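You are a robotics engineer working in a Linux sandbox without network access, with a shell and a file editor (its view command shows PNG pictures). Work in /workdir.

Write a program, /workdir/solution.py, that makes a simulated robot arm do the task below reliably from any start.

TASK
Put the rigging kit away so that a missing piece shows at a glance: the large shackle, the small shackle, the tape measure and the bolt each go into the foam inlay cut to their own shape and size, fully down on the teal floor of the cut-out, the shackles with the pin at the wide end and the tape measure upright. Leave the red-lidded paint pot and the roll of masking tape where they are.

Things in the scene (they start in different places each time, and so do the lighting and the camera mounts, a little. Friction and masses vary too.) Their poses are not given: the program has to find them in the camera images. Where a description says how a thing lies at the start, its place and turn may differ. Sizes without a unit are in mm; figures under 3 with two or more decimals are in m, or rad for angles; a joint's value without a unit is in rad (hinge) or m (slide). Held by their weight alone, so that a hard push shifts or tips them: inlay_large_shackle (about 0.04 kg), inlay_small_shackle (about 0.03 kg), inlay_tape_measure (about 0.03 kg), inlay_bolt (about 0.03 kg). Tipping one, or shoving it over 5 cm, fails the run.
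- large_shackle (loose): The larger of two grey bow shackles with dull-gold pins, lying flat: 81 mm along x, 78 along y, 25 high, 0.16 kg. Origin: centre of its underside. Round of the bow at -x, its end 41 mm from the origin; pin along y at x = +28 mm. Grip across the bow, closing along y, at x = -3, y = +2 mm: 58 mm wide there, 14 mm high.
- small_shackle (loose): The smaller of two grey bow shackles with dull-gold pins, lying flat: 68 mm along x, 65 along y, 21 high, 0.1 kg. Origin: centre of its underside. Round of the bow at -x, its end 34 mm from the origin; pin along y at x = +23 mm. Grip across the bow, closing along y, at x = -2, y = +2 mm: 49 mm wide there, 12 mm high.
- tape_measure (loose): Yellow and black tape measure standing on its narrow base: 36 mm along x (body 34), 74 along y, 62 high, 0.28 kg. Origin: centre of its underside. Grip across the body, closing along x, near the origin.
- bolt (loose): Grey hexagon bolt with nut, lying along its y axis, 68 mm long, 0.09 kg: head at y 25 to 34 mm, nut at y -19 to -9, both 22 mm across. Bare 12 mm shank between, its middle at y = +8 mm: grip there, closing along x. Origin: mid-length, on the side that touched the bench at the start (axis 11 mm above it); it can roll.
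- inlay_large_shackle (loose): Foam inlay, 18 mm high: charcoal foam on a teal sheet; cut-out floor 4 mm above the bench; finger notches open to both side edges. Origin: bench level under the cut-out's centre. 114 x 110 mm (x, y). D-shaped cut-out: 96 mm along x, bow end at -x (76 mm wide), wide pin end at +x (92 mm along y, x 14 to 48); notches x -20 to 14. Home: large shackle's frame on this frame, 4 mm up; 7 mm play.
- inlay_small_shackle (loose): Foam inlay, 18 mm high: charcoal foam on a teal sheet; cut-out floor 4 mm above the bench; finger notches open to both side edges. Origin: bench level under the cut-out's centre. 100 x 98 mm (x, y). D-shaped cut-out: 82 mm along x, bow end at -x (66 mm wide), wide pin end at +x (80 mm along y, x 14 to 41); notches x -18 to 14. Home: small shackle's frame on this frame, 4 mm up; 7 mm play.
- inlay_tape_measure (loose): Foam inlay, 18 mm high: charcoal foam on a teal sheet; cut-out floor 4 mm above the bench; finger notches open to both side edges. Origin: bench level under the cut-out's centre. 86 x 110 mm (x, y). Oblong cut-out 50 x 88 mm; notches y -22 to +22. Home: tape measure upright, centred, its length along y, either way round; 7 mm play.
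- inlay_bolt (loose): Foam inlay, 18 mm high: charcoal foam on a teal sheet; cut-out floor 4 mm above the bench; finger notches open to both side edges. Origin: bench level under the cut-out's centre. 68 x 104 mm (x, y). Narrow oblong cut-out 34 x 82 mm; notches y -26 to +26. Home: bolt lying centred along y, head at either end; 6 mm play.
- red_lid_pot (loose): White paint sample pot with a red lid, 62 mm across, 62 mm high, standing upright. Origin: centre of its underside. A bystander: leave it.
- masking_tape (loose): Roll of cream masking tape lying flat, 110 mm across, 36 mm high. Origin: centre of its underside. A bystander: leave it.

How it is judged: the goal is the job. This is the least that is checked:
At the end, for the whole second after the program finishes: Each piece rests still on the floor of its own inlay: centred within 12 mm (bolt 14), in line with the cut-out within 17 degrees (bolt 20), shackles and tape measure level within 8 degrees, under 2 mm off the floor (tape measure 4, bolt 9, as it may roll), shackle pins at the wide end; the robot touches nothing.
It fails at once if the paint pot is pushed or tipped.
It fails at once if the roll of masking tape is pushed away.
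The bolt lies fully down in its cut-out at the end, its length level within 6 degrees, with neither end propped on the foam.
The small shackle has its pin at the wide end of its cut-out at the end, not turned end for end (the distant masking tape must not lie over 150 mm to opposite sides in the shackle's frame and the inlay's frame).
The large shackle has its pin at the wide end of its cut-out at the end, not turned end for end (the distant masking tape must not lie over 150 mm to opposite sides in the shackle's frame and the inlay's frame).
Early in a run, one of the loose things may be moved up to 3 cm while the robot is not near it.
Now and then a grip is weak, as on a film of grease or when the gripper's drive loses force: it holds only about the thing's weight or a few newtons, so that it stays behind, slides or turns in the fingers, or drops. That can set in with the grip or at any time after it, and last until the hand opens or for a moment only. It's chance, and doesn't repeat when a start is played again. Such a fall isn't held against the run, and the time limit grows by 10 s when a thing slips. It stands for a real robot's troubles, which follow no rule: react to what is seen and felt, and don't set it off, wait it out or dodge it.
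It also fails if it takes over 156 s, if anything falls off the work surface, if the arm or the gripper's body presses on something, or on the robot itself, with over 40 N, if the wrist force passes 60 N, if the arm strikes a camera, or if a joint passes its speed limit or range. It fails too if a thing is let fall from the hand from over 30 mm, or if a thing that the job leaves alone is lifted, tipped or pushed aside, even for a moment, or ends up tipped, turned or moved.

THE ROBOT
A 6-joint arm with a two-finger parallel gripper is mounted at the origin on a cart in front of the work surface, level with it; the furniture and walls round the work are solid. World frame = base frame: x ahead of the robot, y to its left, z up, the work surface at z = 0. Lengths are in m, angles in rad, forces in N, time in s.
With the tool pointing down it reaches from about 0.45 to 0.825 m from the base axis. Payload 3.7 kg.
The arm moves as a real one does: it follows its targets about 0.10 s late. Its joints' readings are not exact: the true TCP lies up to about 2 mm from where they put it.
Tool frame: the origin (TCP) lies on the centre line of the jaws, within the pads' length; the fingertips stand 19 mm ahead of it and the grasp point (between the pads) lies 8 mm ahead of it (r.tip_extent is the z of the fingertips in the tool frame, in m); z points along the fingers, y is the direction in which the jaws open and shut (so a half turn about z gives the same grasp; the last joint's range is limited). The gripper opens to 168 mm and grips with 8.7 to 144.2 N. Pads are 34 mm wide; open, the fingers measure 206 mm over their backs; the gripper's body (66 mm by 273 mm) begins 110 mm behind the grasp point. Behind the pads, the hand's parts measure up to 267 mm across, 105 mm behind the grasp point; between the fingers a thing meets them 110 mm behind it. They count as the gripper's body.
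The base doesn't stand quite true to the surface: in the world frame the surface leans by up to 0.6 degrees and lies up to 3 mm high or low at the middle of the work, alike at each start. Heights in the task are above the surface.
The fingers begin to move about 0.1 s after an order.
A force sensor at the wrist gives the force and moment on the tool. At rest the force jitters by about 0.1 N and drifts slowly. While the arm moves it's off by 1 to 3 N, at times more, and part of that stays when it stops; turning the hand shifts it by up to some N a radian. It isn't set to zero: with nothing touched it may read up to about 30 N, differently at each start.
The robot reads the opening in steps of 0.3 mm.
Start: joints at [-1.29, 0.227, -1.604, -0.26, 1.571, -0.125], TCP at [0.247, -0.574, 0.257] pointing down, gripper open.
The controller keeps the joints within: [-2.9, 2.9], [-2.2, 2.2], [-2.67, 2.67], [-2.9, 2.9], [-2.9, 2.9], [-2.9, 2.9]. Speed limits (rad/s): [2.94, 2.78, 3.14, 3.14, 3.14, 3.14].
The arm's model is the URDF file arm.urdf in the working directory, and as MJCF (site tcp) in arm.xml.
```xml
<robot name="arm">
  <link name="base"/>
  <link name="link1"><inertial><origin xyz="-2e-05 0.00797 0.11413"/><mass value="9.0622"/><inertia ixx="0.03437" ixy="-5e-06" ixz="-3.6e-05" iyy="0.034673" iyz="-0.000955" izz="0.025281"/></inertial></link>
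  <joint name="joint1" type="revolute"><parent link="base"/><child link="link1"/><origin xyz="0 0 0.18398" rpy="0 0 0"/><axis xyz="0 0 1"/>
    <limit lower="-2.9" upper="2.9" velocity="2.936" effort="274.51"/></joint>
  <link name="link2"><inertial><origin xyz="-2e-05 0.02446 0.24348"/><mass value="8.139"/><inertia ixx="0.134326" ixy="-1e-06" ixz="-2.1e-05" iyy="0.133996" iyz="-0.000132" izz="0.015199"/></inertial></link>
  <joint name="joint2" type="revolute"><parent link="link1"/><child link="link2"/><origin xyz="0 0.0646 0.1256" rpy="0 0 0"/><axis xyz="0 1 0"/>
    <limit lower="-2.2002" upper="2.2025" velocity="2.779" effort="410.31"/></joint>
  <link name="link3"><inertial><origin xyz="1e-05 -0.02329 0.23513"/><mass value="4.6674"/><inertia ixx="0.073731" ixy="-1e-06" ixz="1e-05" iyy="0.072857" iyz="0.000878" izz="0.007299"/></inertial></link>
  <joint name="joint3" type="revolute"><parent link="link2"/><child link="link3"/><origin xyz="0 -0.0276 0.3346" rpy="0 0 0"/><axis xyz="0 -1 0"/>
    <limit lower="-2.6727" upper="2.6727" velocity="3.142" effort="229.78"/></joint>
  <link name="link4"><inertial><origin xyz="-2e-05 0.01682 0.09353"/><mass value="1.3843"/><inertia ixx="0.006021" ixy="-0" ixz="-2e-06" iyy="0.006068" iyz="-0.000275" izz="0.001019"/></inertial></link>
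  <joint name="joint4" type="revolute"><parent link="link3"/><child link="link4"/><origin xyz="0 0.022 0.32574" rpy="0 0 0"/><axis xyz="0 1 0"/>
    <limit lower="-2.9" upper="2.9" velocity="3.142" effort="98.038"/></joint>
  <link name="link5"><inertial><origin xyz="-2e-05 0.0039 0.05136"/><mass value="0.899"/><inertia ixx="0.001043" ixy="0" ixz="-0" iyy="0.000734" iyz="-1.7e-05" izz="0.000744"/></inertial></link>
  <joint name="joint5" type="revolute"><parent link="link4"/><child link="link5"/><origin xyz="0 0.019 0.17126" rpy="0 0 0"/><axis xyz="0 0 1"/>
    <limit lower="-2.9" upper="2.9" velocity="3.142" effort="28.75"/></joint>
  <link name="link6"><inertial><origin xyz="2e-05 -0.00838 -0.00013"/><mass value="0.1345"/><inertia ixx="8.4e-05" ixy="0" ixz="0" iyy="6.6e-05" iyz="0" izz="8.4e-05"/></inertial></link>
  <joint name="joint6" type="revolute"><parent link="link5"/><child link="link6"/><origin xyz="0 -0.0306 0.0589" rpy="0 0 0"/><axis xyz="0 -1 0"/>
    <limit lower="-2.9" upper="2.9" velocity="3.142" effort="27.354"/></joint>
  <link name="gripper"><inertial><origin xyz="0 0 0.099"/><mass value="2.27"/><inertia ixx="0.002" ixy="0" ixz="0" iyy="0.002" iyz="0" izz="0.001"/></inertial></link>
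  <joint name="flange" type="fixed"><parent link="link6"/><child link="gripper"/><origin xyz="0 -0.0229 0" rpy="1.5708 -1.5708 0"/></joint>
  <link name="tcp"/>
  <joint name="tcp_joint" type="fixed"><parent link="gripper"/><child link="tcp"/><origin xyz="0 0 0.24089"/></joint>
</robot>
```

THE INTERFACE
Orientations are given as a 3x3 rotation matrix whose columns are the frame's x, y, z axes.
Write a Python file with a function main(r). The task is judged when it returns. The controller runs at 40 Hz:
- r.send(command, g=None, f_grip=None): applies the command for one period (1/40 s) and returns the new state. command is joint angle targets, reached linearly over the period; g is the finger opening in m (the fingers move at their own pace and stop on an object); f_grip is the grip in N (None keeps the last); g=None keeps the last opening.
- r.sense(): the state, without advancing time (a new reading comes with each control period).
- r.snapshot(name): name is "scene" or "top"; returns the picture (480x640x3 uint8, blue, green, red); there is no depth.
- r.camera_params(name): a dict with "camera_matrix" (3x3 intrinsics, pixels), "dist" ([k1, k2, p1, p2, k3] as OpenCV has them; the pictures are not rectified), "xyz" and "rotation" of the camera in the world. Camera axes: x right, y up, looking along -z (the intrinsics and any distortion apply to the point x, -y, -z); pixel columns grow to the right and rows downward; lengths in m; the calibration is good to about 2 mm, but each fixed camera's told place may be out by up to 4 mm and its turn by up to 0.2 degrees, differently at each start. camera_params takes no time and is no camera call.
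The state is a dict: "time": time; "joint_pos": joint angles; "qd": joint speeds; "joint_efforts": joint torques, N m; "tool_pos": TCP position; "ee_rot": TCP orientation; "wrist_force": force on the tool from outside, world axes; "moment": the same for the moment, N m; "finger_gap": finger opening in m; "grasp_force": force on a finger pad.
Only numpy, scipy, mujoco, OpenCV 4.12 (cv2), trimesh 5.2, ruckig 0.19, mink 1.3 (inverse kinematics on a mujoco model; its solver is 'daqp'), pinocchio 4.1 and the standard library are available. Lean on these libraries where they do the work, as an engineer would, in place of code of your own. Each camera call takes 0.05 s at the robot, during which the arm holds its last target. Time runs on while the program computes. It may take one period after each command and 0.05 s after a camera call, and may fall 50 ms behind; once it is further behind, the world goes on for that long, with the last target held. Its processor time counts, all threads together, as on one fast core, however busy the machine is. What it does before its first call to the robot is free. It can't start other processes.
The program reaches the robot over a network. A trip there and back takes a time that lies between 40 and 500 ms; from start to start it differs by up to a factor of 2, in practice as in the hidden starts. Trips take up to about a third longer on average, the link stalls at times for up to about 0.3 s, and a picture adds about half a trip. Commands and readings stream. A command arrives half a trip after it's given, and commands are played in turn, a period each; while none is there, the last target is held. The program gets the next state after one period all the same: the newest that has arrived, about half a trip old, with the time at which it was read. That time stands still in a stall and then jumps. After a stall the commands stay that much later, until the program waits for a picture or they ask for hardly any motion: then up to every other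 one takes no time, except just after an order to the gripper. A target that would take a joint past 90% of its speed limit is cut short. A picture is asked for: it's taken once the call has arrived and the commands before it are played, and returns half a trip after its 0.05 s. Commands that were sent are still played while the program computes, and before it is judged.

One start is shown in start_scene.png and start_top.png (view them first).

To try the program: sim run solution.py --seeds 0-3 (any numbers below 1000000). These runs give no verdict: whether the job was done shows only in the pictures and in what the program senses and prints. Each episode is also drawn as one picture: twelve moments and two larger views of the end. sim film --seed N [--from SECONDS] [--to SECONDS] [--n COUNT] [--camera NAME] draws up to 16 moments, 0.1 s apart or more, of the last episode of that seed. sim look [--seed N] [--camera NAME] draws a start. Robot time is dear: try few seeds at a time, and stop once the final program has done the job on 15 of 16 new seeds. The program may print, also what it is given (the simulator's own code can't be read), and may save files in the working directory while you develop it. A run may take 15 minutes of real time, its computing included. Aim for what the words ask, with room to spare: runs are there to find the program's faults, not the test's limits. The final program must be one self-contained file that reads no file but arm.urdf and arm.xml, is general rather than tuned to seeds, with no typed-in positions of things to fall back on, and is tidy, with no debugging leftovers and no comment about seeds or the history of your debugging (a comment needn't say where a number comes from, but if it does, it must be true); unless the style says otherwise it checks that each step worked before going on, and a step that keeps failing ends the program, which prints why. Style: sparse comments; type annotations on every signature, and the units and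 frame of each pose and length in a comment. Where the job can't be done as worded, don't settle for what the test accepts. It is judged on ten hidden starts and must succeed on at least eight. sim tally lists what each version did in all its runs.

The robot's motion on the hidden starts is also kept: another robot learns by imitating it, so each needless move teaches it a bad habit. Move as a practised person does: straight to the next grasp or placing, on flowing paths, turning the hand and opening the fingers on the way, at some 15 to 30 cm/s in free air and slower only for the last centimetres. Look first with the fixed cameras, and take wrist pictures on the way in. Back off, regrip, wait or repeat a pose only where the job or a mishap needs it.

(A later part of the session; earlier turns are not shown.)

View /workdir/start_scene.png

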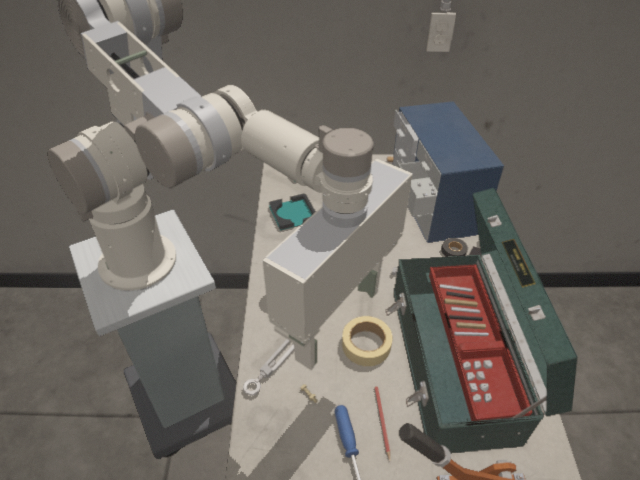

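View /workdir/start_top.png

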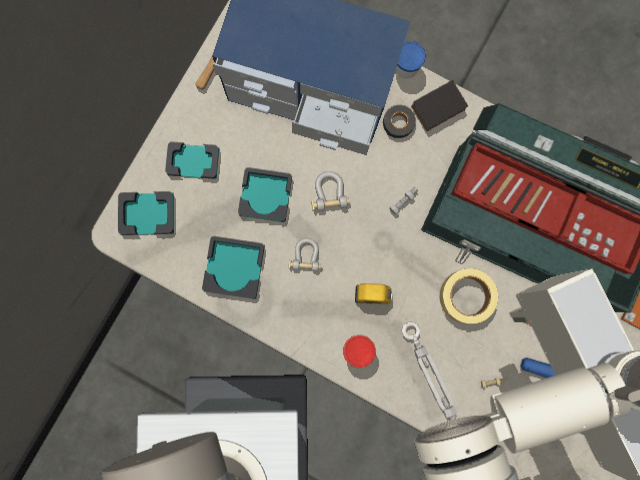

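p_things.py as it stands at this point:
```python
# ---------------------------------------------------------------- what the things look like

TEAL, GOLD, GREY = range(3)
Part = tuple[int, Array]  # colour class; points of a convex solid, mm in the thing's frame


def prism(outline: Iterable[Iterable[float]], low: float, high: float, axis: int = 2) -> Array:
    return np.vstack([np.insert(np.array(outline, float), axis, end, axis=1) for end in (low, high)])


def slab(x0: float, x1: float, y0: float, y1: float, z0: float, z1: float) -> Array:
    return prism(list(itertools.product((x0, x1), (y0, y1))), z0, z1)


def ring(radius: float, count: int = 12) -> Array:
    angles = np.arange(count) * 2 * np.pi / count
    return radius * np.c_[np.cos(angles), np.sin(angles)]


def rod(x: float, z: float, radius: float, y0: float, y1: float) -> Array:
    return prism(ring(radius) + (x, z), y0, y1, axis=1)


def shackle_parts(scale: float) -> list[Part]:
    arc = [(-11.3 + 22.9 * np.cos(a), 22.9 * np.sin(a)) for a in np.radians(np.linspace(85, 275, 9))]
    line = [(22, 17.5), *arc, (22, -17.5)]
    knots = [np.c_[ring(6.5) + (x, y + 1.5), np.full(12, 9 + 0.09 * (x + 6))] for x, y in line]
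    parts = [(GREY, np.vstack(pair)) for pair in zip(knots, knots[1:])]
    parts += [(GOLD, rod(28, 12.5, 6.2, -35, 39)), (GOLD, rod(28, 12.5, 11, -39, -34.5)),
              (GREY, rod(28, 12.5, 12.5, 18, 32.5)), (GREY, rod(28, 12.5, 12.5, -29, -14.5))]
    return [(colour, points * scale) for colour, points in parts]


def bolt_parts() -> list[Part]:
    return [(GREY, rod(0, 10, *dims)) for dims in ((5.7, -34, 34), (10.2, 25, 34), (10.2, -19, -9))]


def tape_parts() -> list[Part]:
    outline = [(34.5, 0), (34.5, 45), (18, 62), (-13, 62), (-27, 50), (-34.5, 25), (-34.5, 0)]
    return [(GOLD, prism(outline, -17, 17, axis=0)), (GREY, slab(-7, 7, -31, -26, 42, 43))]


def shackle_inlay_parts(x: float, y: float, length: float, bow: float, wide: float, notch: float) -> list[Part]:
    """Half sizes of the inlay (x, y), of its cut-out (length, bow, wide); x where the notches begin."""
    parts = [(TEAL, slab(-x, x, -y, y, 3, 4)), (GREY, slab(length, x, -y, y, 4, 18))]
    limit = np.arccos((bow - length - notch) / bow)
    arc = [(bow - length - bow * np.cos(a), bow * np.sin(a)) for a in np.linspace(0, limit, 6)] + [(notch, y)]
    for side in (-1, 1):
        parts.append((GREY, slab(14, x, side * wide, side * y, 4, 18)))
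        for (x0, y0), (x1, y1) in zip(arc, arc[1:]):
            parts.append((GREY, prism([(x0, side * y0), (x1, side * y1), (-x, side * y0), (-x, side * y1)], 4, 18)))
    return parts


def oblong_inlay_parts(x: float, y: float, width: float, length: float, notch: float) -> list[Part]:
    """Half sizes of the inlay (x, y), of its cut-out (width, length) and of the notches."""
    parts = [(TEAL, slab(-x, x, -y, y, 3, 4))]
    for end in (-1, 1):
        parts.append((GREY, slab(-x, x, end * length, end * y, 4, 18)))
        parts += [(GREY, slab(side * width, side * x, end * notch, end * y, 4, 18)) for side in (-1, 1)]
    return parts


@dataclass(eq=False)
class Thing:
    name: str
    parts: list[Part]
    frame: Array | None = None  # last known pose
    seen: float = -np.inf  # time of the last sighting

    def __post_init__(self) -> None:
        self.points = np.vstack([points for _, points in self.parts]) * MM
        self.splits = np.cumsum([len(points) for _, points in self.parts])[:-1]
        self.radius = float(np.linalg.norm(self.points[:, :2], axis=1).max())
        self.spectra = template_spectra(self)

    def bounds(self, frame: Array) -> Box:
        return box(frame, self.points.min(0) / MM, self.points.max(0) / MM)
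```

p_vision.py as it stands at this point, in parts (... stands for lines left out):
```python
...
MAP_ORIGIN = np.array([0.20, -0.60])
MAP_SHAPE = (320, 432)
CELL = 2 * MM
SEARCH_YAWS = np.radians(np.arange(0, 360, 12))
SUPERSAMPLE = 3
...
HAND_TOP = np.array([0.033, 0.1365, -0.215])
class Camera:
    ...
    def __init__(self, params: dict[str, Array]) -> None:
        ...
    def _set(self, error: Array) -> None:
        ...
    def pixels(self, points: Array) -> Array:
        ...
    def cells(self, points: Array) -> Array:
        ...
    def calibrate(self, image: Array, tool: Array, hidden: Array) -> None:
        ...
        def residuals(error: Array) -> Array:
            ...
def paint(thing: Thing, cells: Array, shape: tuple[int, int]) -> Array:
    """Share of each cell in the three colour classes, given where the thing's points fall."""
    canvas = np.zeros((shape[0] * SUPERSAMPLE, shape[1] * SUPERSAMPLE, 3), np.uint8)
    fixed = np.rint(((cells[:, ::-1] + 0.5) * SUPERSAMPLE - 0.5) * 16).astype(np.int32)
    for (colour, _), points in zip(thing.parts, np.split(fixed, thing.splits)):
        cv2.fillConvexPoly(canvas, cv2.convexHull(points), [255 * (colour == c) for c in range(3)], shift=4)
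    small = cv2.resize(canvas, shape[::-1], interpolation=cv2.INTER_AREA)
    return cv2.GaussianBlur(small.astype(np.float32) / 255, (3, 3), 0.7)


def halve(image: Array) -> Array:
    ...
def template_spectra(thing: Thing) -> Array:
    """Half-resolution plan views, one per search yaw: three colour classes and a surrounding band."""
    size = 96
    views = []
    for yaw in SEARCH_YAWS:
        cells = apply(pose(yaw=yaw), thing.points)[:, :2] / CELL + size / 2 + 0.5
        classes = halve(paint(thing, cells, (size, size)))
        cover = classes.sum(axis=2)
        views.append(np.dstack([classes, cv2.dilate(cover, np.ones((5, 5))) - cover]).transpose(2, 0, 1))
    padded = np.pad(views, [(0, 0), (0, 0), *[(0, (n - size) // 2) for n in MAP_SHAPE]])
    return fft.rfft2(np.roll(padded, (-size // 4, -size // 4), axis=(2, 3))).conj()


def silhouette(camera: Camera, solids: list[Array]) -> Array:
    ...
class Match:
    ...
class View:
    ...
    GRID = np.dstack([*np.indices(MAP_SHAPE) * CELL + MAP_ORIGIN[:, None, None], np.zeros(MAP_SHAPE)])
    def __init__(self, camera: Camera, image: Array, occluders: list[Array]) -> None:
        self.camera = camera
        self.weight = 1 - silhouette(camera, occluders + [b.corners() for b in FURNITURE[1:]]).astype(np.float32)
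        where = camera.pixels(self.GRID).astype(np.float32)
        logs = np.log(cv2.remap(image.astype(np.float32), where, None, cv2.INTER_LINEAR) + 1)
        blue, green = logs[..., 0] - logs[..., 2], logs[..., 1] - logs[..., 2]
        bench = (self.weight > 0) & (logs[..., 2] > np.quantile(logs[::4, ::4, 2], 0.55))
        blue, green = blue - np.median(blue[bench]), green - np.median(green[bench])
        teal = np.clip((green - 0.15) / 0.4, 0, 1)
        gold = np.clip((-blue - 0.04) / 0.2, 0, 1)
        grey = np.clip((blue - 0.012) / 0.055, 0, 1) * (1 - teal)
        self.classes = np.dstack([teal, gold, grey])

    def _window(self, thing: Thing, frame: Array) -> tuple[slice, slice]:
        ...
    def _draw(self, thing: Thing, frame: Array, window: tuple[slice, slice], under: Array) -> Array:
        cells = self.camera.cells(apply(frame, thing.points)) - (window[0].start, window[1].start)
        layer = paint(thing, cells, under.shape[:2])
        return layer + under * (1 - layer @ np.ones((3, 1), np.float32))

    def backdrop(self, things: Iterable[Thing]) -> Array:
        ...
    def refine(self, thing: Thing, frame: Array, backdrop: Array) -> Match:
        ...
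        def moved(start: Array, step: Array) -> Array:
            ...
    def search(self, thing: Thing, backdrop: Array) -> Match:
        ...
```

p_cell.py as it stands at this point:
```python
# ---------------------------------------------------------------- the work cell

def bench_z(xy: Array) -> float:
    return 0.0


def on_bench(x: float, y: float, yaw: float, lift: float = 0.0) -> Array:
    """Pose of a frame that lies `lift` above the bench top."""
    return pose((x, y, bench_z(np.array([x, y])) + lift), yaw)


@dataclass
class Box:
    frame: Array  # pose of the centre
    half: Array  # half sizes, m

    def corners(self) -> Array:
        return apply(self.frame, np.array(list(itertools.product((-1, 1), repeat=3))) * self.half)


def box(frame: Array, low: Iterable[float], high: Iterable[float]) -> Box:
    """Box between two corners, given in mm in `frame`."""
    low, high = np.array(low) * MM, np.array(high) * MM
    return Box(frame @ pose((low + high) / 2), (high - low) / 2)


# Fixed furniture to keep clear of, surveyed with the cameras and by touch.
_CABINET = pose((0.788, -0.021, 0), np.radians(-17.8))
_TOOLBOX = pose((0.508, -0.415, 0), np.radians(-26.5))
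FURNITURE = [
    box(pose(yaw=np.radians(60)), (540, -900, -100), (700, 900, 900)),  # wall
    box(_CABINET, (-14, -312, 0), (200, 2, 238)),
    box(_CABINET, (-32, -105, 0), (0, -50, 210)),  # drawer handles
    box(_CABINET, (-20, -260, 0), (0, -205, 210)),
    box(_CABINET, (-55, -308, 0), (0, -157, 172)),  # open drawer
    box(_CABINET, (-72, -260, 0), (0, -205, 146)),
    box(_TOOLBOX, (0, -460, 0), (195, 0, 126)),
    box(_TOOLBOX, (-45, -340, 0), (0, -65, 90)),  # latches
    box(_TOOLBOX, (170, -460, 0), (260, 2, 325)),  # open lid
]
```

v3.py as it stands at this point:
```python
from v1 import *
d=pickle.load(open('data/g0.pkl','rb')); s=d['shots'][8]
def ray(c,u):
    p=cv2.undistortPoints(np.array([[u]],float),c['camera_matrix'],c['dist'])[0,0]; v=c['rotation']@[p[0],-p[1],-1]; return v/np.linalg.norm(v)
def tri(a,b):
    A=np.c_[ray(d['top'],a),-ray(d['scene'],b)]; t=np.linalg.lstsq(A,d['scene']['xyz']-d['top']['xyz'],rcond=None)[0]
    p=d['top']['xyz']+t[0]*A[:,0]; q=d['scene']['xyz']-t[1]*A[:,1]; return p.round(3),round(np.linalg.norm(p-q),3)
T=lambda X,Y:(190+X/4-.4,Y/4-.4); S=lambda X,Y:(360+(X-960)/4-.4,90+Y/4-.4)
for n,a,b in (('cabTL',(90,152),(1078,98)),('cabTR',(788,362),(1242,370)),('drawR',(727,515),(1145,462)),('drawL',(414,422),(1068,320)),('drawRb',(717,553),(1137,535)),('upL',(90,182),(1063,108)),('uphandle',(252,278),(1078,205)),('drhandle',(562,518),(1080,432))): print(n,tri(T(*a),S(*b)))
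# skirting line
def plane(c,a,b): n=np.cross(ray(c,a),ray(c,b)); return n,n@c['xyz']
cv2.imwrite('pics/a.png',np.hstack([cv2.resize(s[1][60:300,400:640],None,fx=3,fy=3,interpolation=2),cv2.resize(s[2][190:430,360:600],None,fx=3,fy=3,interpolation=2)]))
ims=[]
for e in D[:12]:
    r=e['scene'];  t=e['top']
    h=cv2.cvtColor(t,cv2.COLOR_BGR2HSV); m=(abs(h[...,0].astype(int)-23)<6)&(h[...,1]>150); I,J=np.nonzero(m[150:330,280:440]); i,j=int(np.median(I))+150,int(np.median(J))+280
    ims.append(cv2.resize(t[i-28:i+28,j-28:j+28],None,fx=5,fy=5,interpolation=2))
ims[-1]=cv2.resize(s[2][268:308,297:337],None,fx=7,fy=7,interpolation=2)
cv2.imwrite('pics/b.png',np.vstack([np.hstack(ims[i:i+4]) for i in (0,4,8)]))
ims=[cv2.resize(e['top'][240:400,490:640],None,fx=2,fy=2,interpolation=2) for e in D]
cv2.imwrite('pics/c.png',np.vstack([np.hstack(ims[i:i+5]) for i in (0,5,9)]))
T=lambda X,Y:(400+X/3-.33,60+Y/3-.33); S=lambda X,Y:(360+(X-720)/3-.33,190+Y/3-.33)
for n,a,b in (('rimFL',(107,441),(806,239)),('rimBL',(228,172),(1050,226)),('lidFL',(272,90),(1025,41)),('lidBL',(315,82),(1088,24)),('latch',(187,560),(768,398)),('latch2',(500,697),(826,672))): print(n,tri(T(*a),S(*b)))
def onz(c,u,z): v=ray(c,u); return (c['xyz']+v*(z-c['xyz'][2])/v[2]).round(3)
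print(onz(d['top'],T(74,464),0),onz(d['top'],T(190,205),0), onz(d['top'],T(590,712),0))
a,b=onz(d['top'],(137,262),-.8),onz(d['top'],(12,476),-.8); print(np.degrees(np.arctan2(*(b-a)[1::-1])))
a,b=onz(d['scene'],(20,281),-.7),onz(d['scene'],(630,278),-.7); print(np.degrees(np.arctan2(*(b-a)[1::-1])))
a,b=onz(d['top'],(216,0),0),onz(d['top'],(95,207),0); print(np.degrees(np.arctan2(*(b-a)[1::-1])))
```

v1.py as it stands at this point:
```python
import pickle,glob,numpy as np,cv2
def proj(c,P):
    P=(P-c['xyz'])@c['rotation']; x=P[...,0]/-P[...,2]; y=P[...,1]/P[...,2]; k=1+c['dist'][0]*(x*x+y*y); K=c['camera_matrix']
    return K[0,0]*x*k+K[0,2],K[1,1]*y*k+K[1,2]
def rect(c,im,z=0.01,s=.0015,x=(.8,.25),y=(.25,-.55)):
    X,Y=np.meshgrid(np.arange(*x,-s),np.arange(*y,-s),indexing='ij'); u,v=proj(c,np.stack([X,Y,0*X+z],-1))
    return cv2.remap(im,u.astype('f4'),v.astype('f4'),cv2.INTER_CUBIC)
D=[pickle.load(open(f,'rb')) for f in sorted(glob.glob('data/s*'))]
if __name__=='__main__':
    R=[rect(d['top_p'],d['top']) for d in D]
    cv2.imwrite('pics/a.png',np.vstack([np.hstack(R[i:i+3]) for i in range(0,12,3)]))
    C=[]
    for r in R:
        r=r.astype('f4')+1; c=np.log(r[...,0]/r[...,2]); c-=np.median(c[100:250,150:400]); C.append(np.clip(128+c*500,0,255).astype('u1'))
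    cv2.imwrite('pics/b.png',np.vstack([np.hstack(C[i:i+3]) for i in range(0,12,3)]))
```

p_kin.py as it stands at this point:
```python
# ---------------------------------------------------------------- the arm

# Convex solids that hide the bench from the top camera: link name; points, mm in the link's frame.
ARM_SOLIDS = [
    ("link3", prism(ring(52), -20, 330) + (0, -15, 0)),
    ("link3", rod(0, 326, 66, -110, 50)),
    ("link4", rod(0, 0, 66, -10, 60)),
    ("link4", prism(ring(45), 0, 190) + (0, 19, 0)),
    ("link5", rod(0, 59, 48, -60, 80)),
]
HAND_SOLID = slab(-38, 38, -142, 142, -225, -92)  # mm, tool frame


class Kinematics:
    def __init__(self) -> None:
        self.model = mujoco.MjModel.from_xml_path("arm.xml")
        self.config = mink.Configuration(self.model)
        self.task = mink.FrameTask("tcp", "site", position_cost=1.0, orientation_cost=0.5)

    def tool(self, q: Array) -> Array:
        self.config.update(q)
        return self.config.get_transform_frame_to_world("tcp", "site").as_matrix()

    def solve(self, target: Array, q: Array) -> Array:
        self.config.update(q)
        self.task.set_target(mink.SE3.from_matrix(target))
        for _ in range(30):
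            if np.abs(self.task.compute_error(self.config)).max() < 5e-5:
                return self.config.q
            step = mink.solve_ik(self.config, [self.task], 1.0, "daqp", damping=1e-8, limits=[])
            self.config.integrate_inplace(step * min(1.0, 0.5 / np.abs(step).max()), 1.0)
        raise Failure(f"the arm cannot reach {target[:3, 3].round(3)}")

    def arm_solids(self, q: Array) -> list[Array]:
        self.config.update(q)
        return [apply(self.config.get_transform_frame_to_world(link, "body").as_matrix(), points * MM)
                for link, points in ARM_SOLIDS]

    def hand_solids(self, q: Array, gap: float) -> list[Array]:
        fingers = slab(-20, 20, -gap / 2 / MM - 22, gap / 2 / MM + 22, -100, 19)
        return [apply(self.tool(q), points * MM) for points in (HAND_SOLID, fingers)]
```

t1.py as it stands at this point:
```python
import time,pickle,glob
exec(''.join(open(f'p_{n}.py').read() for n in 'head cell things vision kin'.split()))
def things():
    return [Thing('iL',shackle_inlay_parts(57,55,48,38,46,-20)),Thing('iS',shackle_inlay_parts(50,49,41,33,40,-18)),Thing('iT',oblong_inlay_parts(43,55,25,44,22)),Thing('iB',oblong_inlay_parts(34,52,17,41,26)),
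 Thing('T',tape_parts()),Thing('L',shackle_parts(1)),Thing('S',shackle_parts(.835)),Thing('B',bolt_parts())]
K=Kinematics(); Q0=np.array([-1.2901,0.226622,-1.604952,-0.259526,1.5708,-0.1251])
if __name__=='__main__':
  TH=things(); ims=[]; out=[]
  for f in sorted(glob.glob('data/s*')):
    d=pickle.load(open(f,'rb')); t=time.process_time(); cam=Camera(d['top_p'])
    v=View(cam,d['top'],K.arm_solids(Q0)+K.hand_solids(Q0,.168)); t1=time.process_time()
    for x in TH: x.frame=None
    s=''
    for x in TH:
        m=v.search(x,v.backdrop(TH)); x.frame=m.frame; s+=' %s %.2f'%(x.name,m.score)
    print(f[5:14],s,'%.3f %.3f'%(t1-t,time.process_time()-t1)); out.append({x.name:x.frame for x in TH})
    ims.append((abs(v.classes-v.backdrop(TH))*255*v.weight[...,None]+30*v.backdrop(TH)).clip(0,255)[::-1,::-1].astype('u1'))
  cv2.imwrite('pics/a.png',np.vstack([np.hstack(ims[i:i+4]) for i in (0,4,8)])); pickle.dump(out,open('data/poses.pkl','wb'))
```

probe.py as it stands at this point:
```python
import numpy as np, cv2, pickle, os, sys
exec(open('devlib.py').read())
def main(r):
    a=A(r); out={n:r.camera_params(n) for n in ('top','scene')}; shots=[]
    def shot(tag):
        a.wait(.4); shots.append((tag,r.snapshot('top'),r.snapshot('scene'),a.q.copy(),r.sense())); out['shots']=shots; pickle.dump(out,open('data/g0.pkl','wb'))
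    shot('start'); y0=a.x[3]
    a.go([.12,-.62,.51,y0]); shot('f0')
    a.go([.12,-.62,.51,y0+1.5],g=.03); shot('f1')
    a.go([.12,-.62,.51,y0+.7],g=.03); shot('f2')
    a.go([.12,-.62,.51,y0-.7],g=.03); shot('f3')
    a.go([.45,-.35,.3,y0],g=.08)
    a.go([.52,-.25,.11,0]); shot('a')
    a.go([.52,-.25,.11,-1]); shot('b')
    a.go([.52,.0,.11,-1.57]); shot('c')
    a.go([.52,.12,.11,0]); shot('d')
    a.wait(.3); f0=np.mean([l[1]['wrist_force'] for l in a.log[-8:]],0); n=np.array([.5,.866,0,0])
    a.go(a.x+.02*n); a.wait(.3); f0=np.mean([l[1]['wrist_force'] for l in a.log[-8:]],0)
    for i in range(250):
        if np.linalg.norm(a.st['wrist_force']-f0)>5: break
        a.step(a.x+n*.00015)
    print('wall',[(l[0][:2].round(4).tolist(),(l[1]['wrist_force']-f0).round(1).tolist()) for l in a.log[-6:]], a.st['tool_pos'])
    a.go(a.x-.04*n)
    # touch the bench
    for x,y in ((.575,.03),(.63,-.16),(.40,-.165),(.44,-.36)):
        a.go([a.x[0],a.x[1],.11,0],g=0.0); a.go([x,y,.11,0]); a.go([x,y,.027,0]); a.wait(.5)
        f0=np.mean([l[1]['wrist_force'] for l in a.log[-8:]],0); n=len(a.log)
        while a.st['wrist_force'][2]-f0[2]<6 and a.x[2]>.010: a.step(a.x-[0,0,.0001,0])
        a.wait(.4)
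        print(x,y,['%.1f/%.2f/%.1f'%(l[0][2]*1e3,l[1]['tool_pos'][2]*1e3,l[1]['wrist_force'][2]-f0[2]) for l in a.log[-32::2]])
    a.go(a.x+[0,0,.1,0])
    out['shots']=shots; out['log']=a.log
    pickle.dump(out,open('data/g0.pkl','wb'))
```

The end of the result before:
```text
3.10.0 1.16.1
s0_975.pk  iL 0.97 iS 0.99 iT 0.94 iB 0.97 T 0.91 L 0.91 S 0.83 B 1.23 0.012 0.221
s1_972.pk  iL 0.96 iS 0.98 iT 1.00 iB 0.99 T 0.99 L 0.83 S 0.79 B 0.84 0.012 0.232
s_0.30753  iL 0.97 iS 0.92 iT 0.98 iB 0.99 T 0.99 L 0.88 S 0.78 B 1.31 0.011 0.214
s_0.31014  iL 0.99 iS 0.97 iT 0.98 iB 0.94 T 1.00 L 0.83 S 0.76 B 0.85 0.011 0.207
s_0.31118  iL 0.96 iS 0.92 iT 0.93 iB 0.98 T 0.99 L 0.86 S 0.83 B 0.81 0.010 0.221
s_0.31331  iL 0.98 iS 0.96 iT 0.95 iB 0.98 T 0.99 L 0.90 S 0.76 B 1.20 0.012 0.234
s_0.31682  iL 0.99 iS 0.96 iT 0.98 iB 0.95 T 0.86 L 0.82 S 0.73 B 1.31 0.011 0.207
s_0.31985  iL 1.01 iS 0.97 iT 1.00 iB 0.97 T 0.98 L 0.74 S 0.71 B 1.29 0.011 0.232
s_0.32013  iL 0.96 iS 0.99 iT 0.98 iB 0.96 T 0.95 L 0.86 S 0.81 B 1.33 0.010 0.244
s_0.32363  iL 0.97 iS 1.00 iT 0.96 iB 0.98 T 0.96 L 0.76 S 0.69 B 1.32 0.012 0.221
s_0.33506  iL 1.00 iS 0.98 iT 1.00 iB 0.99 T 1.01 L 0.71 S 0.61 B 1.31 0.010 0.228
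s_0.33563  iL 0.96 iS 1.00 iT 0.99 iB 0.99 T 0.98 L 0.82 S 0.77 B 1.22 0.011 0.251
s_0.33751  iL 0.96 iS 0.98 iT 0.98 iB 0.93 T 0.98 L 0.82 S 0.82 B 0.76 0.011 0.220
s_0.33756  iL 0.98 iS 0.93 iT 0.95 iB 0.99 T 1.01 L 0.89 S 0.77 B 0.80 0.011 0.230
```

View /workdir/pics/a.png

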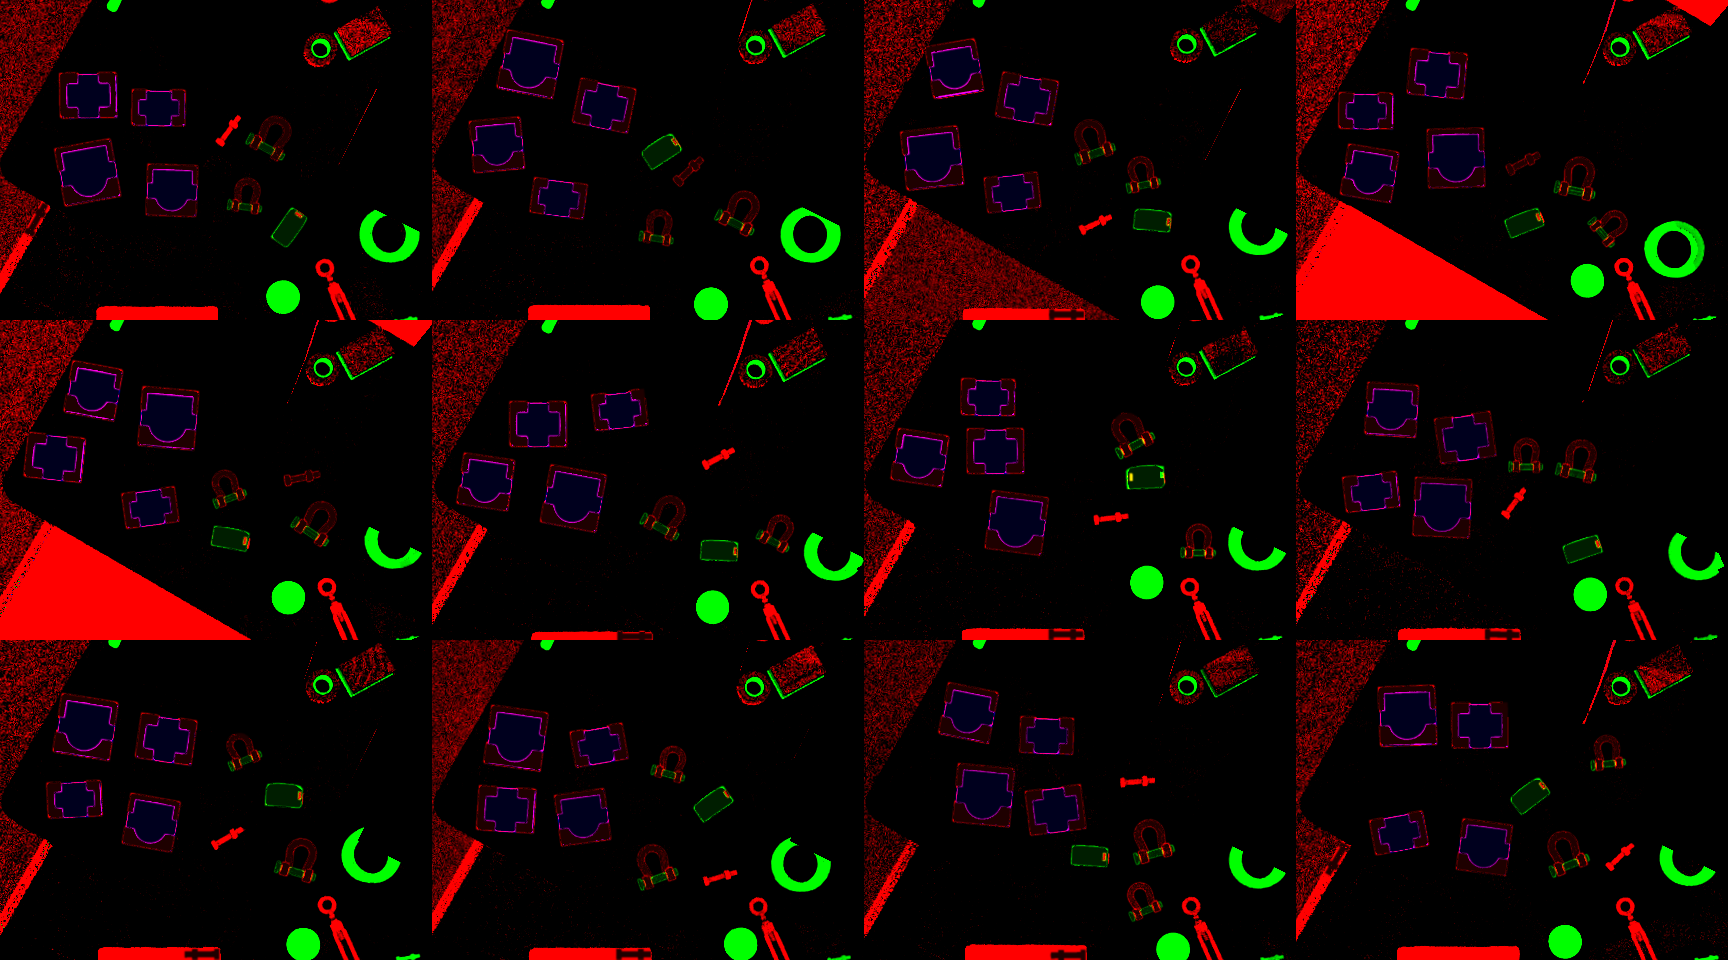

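```bash
cd /workdir; python - <<'E'
import re
def sub(f,a,b):
    s=open(f).read(); assert a in s,a; open(f,'w').write(s.replace(a,b))
sub('p_things.py','TEAL, GOLD, GREY = range(3)','TEAL, GOLD, GREY, RED = range(4)')
sub('p_things.py','def shackle_inlay_parts','''def roll_parts() -> list[Part]:
    outer, inner = ring(55, 20), ring(38, 20)
    return [(GOLD, prism([outer[i - 1], outer[i], inner[i - 1], inner[i]], 0, 36)) for i in range(20)]


def pot_parts() -> list[Part]:
    return [(RED, prism(ring(31, 16), 54, 62))]


def shackle_inlay_parts''')
sub('p_vision.py','SUPERSAMPLE, 3), np.uint8','SUPERSAMPLE, 4), np.uint8')
sub('p_vision.py','for c in range(3)]','for c in range(4)]')
sub('p_vision.py','np.ones((3, 1)','np.ones((4, 1)')
sub('p_vision.py','three colour classes','colour classes')
sub('p_vision.py','''        gold = np.clip((-blue - 0.04) / 0.2, 0, 1)
''','''        red = np.clip((-green - 0.45) / 0.4, 0, 1)
        gold = np.clip((-blue - 0.04) / 0.2, 0, 1) * (1 - red)
''')
sub('p_vision.py','[teal, gold, grey]','[teal, gold, grey, red]')
sub('p_vision.py','''        self.weight = 1 - silhouette(camera, occluders + [b.corners() for b in FURNITURE[1:]]).astype(np.float32)
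''','''        hidden = silhouette(camera, occluders + [b.corners() for b in FURNITURE[1:]])
        self.weight = (silhouette(camera, [WORK_AREA]) > hidden).astype(np.float32)
''')
sub('p_vision.py','logs[..., 2] > np.quantile(logs[::4, ::4, 2], 0.55))','logs[..., 2] > np.quantile(logs[self.weight > 0, 2][::8], 0.3))')
sub('p_cell.py','''# Fixed furniture''','''# The part of the bench top that is searched.
WORK_AREA = np.array([(0.48, 0.25, 0), (0.53, 0.26, 0), (0.80, 0.10, 0), (0.67, -0.32, 0), (0.62, -0.60, 0),
                      (0.20, -0.60, 0), (0.20, -0.24, 0)])

# Fixed furniture''')
sub('t1.py'," Thing('T'"," Thing('R',roll_parts()),Thing('P',pot_parts()),Thing('T'")
E
cat > t2.py <<'E'
from t1 import *
import t1
d=pickle.load(open('data/g0.pkl','rb'))
S=[d['shots'][i] for i in (0,5,6,7,8)]
for it in range(3):
    E=[]
    for s in S:
        cam=Camera(d['top']); q=s[4]['joint_pos']; T=K.tool(q)
        cam.calibrate(s[1],T,silhouette(cam,K.arm_solids(q)))
        if len(cam.edges): E.append((T,apply(np.linalg.inv(T),cam.edges[:,:3]),cam.edges.copy()))
        print(s[0],len(cam.edges),cam.error.round(2))
    cam=Camera(d['top']); H=t1.HAND_TOP.copy()
    def res(p):
        cam._set(p[:6]); r=[]
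        for T,L,e in E:
            L=L*np.r_[1+p[6:9]*1e-3/abs(H)]+[p[9]*1e-3,p[10]*1e-3,0]
            r.append((cam.pixels(apply(T,L))*e[:,3:5]).sum(1)-e[:,5])
        return np.r_[np.concatenate(r),p[:6]*.3]
    o=optimize.least_squares(res,np.zeros(11),loss='soft_l1',f_scale=.3); print(o.x.round(2),np.median(abs(o.fun)))
    t1.HAND_TOP*=1+o.x[6:9]*1e-3/abs(H); print(t1.HAND_TOP)
ims=[]
for s in S[1:]:
    q=s[4]['joint_pos']; im=s[1].copy()
    for P in K.arm_solids(q)+K.hand_solids(q,.08): cv2.polylines(im,[cv2.convexHull(cam.pixels(P).astype('i4'))],True,(0,0,255))
    ims.append(im)
cv2.imwrite('pics/b.png',np.vstack([np.hstack(ims[:2]),np.hstack(ims[2:])]))
for f in sorted(glob.glob('data/s*')):
    d=pickle.load(open(f,'rb')); cam=Camera(d['top_p']); p=np.array([[.5,-.15,0.]]); u=cam.pixels(p)
    cam.calibrate(d['top'],K.tool(Q0),silhouette(cam,K.arm_solids(Q0))); e=cam.edges
    print(len(e),((cam.pixels(p)-u)*2).round(1),np.median(abs((cam.pixels(e[:,:3])*e[:,3:5]).sum(1)-e[:,5])).round(2))
E
OMP_NUM_THREADS=1 python t1.py; python t2.py
```

View /workdir/pics/b.png

```text
s0_975.pk  iL 0.97 iS 0.99 iT 0.94 iB 0.97 R 1.02 P 0.98 T 0.90 L 0.92 S 0.83 B 0.80 0.013 0.341
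s1_972.pk  iL 0.96 iS 0.98 iT 1.00 iB 0.99 R 1.01 P 0.99 T 0.99 L 0.83 S 0.79 B 0.84 0.013 0.310
s_0.30753  iL 0.97 iS 0.92 iT 0.98 iB 0.99 R 1.00 P 0.99 T 0.99 L 0.88 S 0.78 B 0.84 0.011 0.314
s_0.31014  iL 0.99 iS 0.97 iT 0.98 iB 0.94 R 0.91 P 0.99 T 1.00 L 0.83 S 0.76 B 0.86 0.011 0.301
s_0.31118  iL 0.96 iS 0.92 iT 0.93 iB 0.98 R 0.98 P 0.98 T 0.99 L 0.86 S 0.83 B 0.81 0.011 0.325
s_0.31331  iL 0.98 iS 0.96 iT 0.95 iB 0.98 R 1.03 P 0.98 T 0.99 L 0.90 S 0.76 B 0.85 0.012 0.327
s_0.31682  iL 0.99 iS 0.96 iT 0.98 iB 0.95 R 1.02 P 0.98 T 0.86 L 0.83 S 0.73 B 0.80 0.012 0.323
s_0.31985  iL 1.01 iS 0.97 iT 1.00 iB 0.97 R 0.97 P 0.95 T 0.98 L 0.74 S 0.71 B 0.77 0.014 0.337
s_0.32013  iL 0.96 iS 0.99 iT 0.98 iB 0.96 R 1.04 P 0.99 T 0.95 L 0.86 S 0.82 B 0.84 0.013 0.344
s_0.32363  iL 0.97 iS 1.00 iT 0.96 iB 0.98 R 1.02 P 0.73 T 0.96 L 0.75 S 0.68 B 0.59 0.012 0.314
s_0.33506  iL 1.00 iS 0.98 iT 1.00 iB 0.99 R 1.03 P 0.82 T 1.00 L 0.72 S 0.62 B 0.71 0.011 0.304
s_0.33563  iL 0.96 iS 1.00 iT 0.99 iB 0.99 R 1.02 P 0.99 T 0.97 L 0.82 S 0.78 B 0.77 0.011 0.301
s_0.33751  iL 0.96 iS 0.98 iT 0.98 iB 0.93 R 0.99 P 0.98 T 0.98 L 0.82 S 0.82 B 0.76 0.011 0.308
s_0.33756  iL 0.98 iS 0.93 iT 0.95 iB 0.98 R 1.02 P 0.99 T 1.01 L 0.89 S 0.77 B 0.80 0.012 0.310
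start 48 [ 0.23  1.27 -0.52  1.03 -0.18 -0.  ]
a 76 [-0.58  0.13 -0.31  0.13  0.52 -0.03]
b 78 [ 0.06 -0.26 -0.14 -0.19 -0.02 -0.09]
c 51 [-0.01 -0.69 -0.19 -0.58  0.05 -0.1 ]
d 61 [-0.53 -0.29 -0.22 -0.27  0.47  0.03]
[ 7.700e-01 -1.400e+00  1.000e-02 -9.500e-01 -9.000e-02 -4.600e-01
  1.000e-01  6.000e-02  2.476e+01 -1.200e-01  6.000e-02] 0.13167476926891197
[ 0.03310061  0.13655869 -0.23975868]
start 43 [ 0.45 -1.14  0.46 -0.89 -0.3   0.12]
a 77 [ 0.52 -1.2   0.1  -0.94 -0.42 -0.25]
b 79 [ 0.53 -1.25  0.22 -0.99 -0.45 -0.23]
c 52 [ 0.46 -1.27 -0.1  -1.01 -0.33 -0.36]
d 80 [ 0.61 -1.2  -0.23 -0.98 -0.44 -0.39]
[ 1.2  -1.31  0.01 -1.    0.45 -0.75  0.04  0.03  0.15 -0.2   0.07] 0.13839010893201475
[ 0.0331372   0.13658428 -0.23990403]
start 43 [ 0.46 -1.16  0.48 -0.9  -0.31  0.11]
a 77 [ 0.53 -1.2   0.14 -0.94 -0.43 -0.24]
b 79 [ 0.53 -1.25  0.23 -0.98 -0.46 -0.24]
c 52 [ 0.47 -1.27 -0.09 -1.   -0.35 -0.36]
d 80 [ 0.61 -1.19 -0.2  -0.97 -0.44 -0.39]
[ 1.24 -1.29  0.01 -1.04  0.5  -0.76  0.    0.01 -0.08 -0.18  0.09] 0.13598476135553028
[ 0.03313974  0.13659227 -0.23982641]
43 [[-4.1  1.7]] 0.32
36 [[-0.  -2.9]] 0.12
42 [[-0.3 -1.7]] 0.22
44 [[ 1.4 -0.2]] 0.08
46 [[-1.3  0.5]] 0.1
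40 [[0.3 3. ]] 0.15
49 [[-2.6  1. ]] 0.13
50 [[ 2.  -1.7]] 0.19
44 [[ 0.  -3.2]] 0.22
52 [[-1.  -0.6]] 0.05
41 [[-0.1 -1.2]] 0.18
45 [[ 2.9 -2.1]] 0.13
40 [[-2.5  4. ]] 0.31
46 [[ 0.2 -1.1]] 0.07
```

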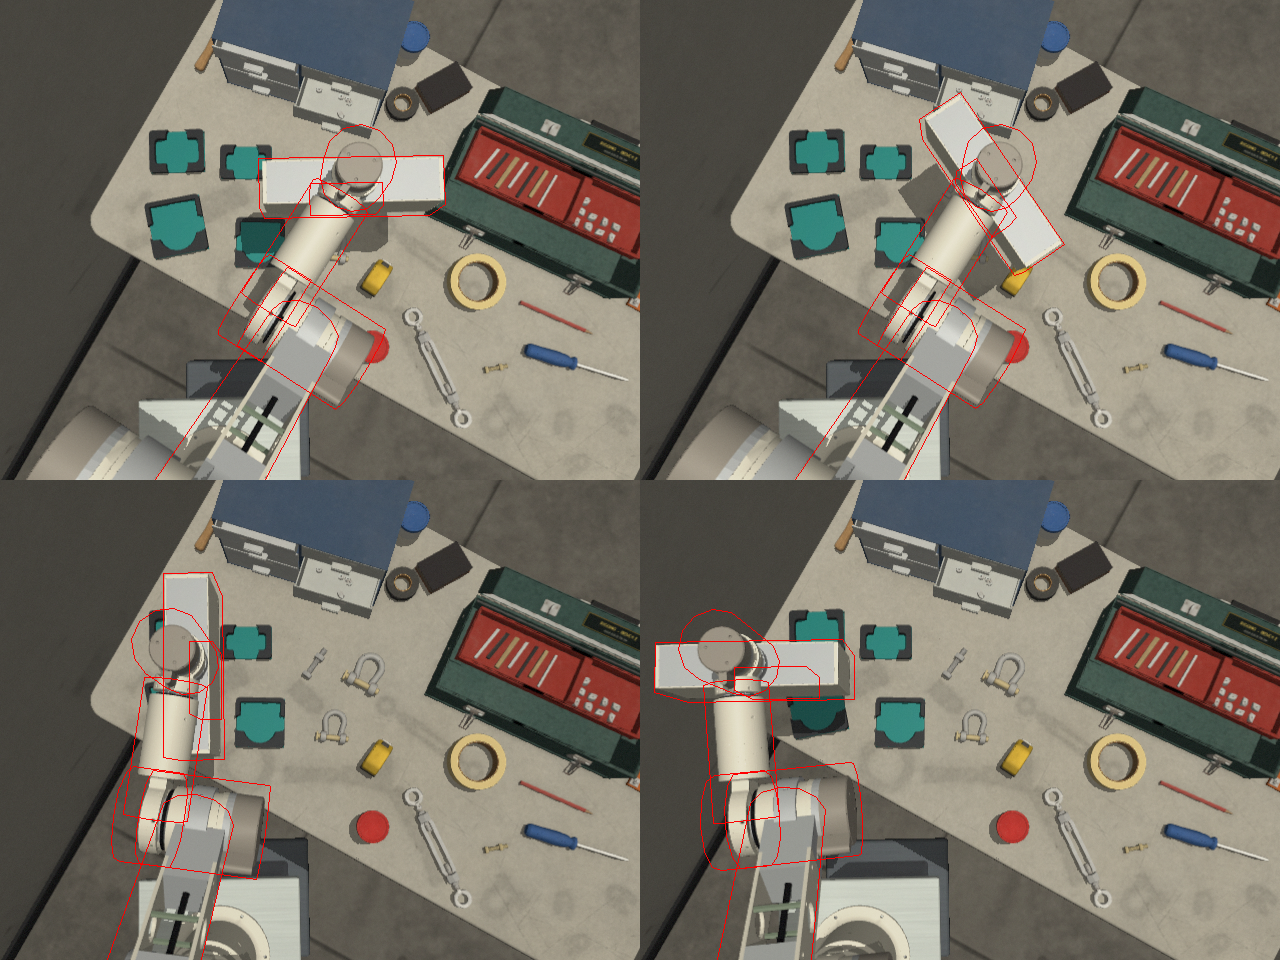

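```bash
cd /workdir; cat > sub.py <<'E'
def sub(f,a,b):
    s=open(f).read(); assert s.count(a)==1,(s.count(a),a); open(f,'w').write(s.replace(a,b))
E
python - <<'E'
from sub import sub
sub('p_vision.py','-0.215]','-0.2405]')
sub('p_kin.py','rod(0, 59, 48, -60, 80)','rod(0, 59, 44, -50, 62)')
sub('p_kin.py','-225, -92','-245, -92')
sub('p_kin.py','prism(ring(45), 0, 190) + (0, 19, 0)','prism(ring(45), 0, 205) + (0, 19, 0)')
sub('p_cell.py','''# The part of the bench''','''def separations(frames: Array, movers: list[Box], obstacles: list[Box]) -> Array:
    """Separating-axis gaps [frame, mover, obstacle] of boxes that are fixed in each of `frames`."""
    placed = frames[:, None] @ np.array([b.frame for b in movers])
    relative = np.linalg.inv([b.frame for b in obstacles]) @ placed[:, :, None]
    turn, shift = relative[..., :3, :3], relative[..., :3, 3]
    own = np.array([b.half for b in movers])[:, None, :, None]
    other = np.array([b.half for b in obstacles])[:, :, None]
    edges = turn.swapaxes(-1, -2)
    crossed = [np.cross(axis, edges) for axis in np.eye(3)]
    axes = np.concatenate([np.broadcast_to(np.eye(3), turn.shape), edges, *crossed], axis=-2)
    gaps = np.abs(axes @ shift[..., None]) - np.abs(axes) @ other - np.abs(axes @ turn) @ own
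    return ((gaps[..., 0] - 1e-7) / (np.linalg.norm(axes, axis=-1) + 1e-9)).max(axis=-1)


# The part of the bench''')
E
cat > probe.py <<'E'
import pickle
exec(open('t1.py').read().split("if __name__")[0])
exec(open('devlib.py').read())
def main(r):
    a=A(r); TH=things(); N={t.name:t for t in TH}; cam=Camera(r.camera_params('top')); shots=[]
    body=[box(np.eye(4),(-33,-137,-241),(33,137,-97))]
    def go(x,**k):
        x=np.array(x,float); F=np.array([pose(p[:3],p[3],0,np.pi) for p in np.linspace(a.x,x,20)]); c=separations(F,body,FURNITURE).min()
        assert c>.008,(x,c); a.go(x,**k)
    def look(tag,names=()):
        a.wait(.3); im=r.snapshot('top'); sc=r.snapshot('scene'); s=r.sense(); q=s['joint_pos']; shots.append((tag,im,sc,q,s))
        pickle.dump(dict(shots=shots,top=r.camera_params('top'),scene=r.camera_params('scene'),log=a.log),open('data/g1.pkl','wb'))
        cam.calibrate(im,K.tool(q),silhouette(cam,K.arm_solids(q))); v=View(cam,im,K.arm_solids(q)+K.hand_solids(q,.1))
        for n in names:
            t=N[n]; m=v.search(t,v.backdrop([o for o in TH if o is not t])); t.frame=m.frame; print(tag,n,(m.frame[:2,3]*1e3).round(1),round(np.degrees(yaw_of(m.frame)),1),round(m.score,2))
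    look('start',N)
    Z=[]
    for x,y,yaw in ((.47,-.34,-1.57),(.39,-.17,-1.57),(.61,-.145,-.35),(.74,.035,-1.57)):
        go([a.x[0],a.x[1],max(a.x[2],.11),a.x[3]],g=0.)
        if x>.7: go([.6,.035,.11,-1.3])
        try: go([x,y,.11,yaw])
        except AssertionError as e: print(e); continue
        go([x,y,.0265,yaw]); a.wait(.5)
        f0=np.mean([l[1]['wrist_force'] for l in a.log[-8:]],0)
        while a.st['wrist_force'][2]-f0[2]<1.5 and a.x[2]>.011: a.step(a.x-[0,0,.00004,0])
        a.wait(.3); Z.append((x,y,a.st['tool_pos'][2]-.019))
        print(x,y,['%.1f/%.2f/%.1f'%(l[0][2]*1e3,l[1]['tool_pos'][2]*1e3,l[1]['wrist_force'][2]-f0[2]) for l in a.log[-20::3]])
    Z=np.array(Z); pl=np.linalg.lstsq(np.c_[Z[:,:2],Z[:,0]*0+1],Z[:,2],rcond=None)[0]; print(pl)
    go(a.x+[0,0,.09,0]); go([.55,.0,.11,-1.3]); look('mid','TLSB')
    for n,px,py,dy,tip,g,show in (('L',-.0113,.0015,0,.003,.076,1),('S',-.0094,.0013,0,.003,.066,0),('B',0,-.014,1.5708,.004,.04,0),('T',0,0,1.5708,.022,.055,1)):
        p=apply(N[n].frame,np.array([px,py,0])); yaw=wrap(yaw_of(N[n].frame)+dy+.8,np.pi)-.8; z=pl@[p[0],p[1],1]+.019+tip
        try:
            go([p[0],p[1],.11,yaw],g=g); go([p[0],p[1],z,yaw],T=1.2)
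        except AssertionError as e: print(n,e); continue
        a.wait(.2); i=len(a.log); a.wait(1.2,0.,20.)
        print(n,['%.1f/%.0f'%(l[1]['finger_gap']*1e3,l[1]['grasp_force']) for l in a.log[i::3]],(a.st['wrist_force']-a.log[i][1]['wrist_force']).round(1))
        look('grip'+n); go([p[0],p[1],.11,yaw]); a.wait(.3); print(' lifted',a.st['finger_gap'],(a.st['wrist_force']-a.log[i][1]['wrist_force']).round(2),(a.st['moment']-a.log[i][1]['moment']).round(3))
        if show:
            go([.36,-.4,.3,yaw]); go([.12,-.62,.5,-.3 if n=='T' else -.45]); look('show'+n); go([.12,-.62,.5,-1.2]); look('show'+n);go([.36,-.4,.3,yaw]); go([p[0],p[1],.11,yaw])
        go([p[0],p[1],z+.001,yaw],T=1.2); a.wait(.6,g); go([p[0],p[1],.11,yaw])
    go([.5,.05,.12,-1.3]); look('end','TLSB')
E
sim run probe.py --seeds 1
```

```text
seed 1: stopped at 11.24 s: the force at the wrist passed 60 N (11.24 s, 0.88 s of it while the program computed)
  peaks (forces smoothed over 0.04 s; joint_speed as a share of its limit): {'wrist_N': 100.36, 'joint_speed': 0.44}
  printed:
    start iL [494.1  81. ] 10.5 0.97
    start iS [458.6 -86.2] -2.2 0.99
    start iT [647.4  79.9] 1.2 0.95
    start iB [623.  -59.7] -1.0 0.98
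    start R [ 371.6 -515.6] 23.2 1.02
    start P [ 250.2 -301.6] 48.4 0.98
    start T [ 385.5 -317.5] 55.1 0.91
    start L [ 567.9 -285.9] 150.9 0.91
    start S [ 449.5 -233.7] 171.8 0.83
    start B [ 578.1 -199.6] 53.8 0.77
    0.47 -0.34 ['20.4/20.82/-0.3', '20.3/20.66/-0.3', '20.1/20.55/0.0', '20.1/20.51/9.3', '20.1/20.50/10.0', '20.1/20.49/15.8', '20.1/20.48/17.0']
seed 1 drawn, picture: /workdir/pics/film_18_1.png
1 run
```

```bash
cd /workdir; python - <<'E'
exec(open('devlib.py').read())
q=np.array([-0.58,0.32,-2.01,-0.75,1.57,-0.58])
for p,y in (((.47,-.34,.02),-1.57),((.39,-.17,.11),-1.57),((.39,-.17,.026),-1.57),((.45,0,.026),0),((.40,0,.026),0)):
    q=ik(np.array(p),Rd(y),q); print(q.round(2))
E
sim film --seed 1 --from 8 --to 11.3 --n 12
```

View /workdir/pics/film_18_1.png

```text
[-0.76  0.56 -2.04 -1.03  1.57  0.81]
[-0.6  -0.1  -2.49 -0.82  1.57  0.97]
[-0.6   0.28 -2.56 -1.27  1.57  0.97]
[-0.17  0.32 -2.48 -1.23  1.57 -0.17]
[-0.2   0.23 -2.64 -1.31  1.57 -0.2 ]
picture: /workdir/pics/part_0_1.png
```

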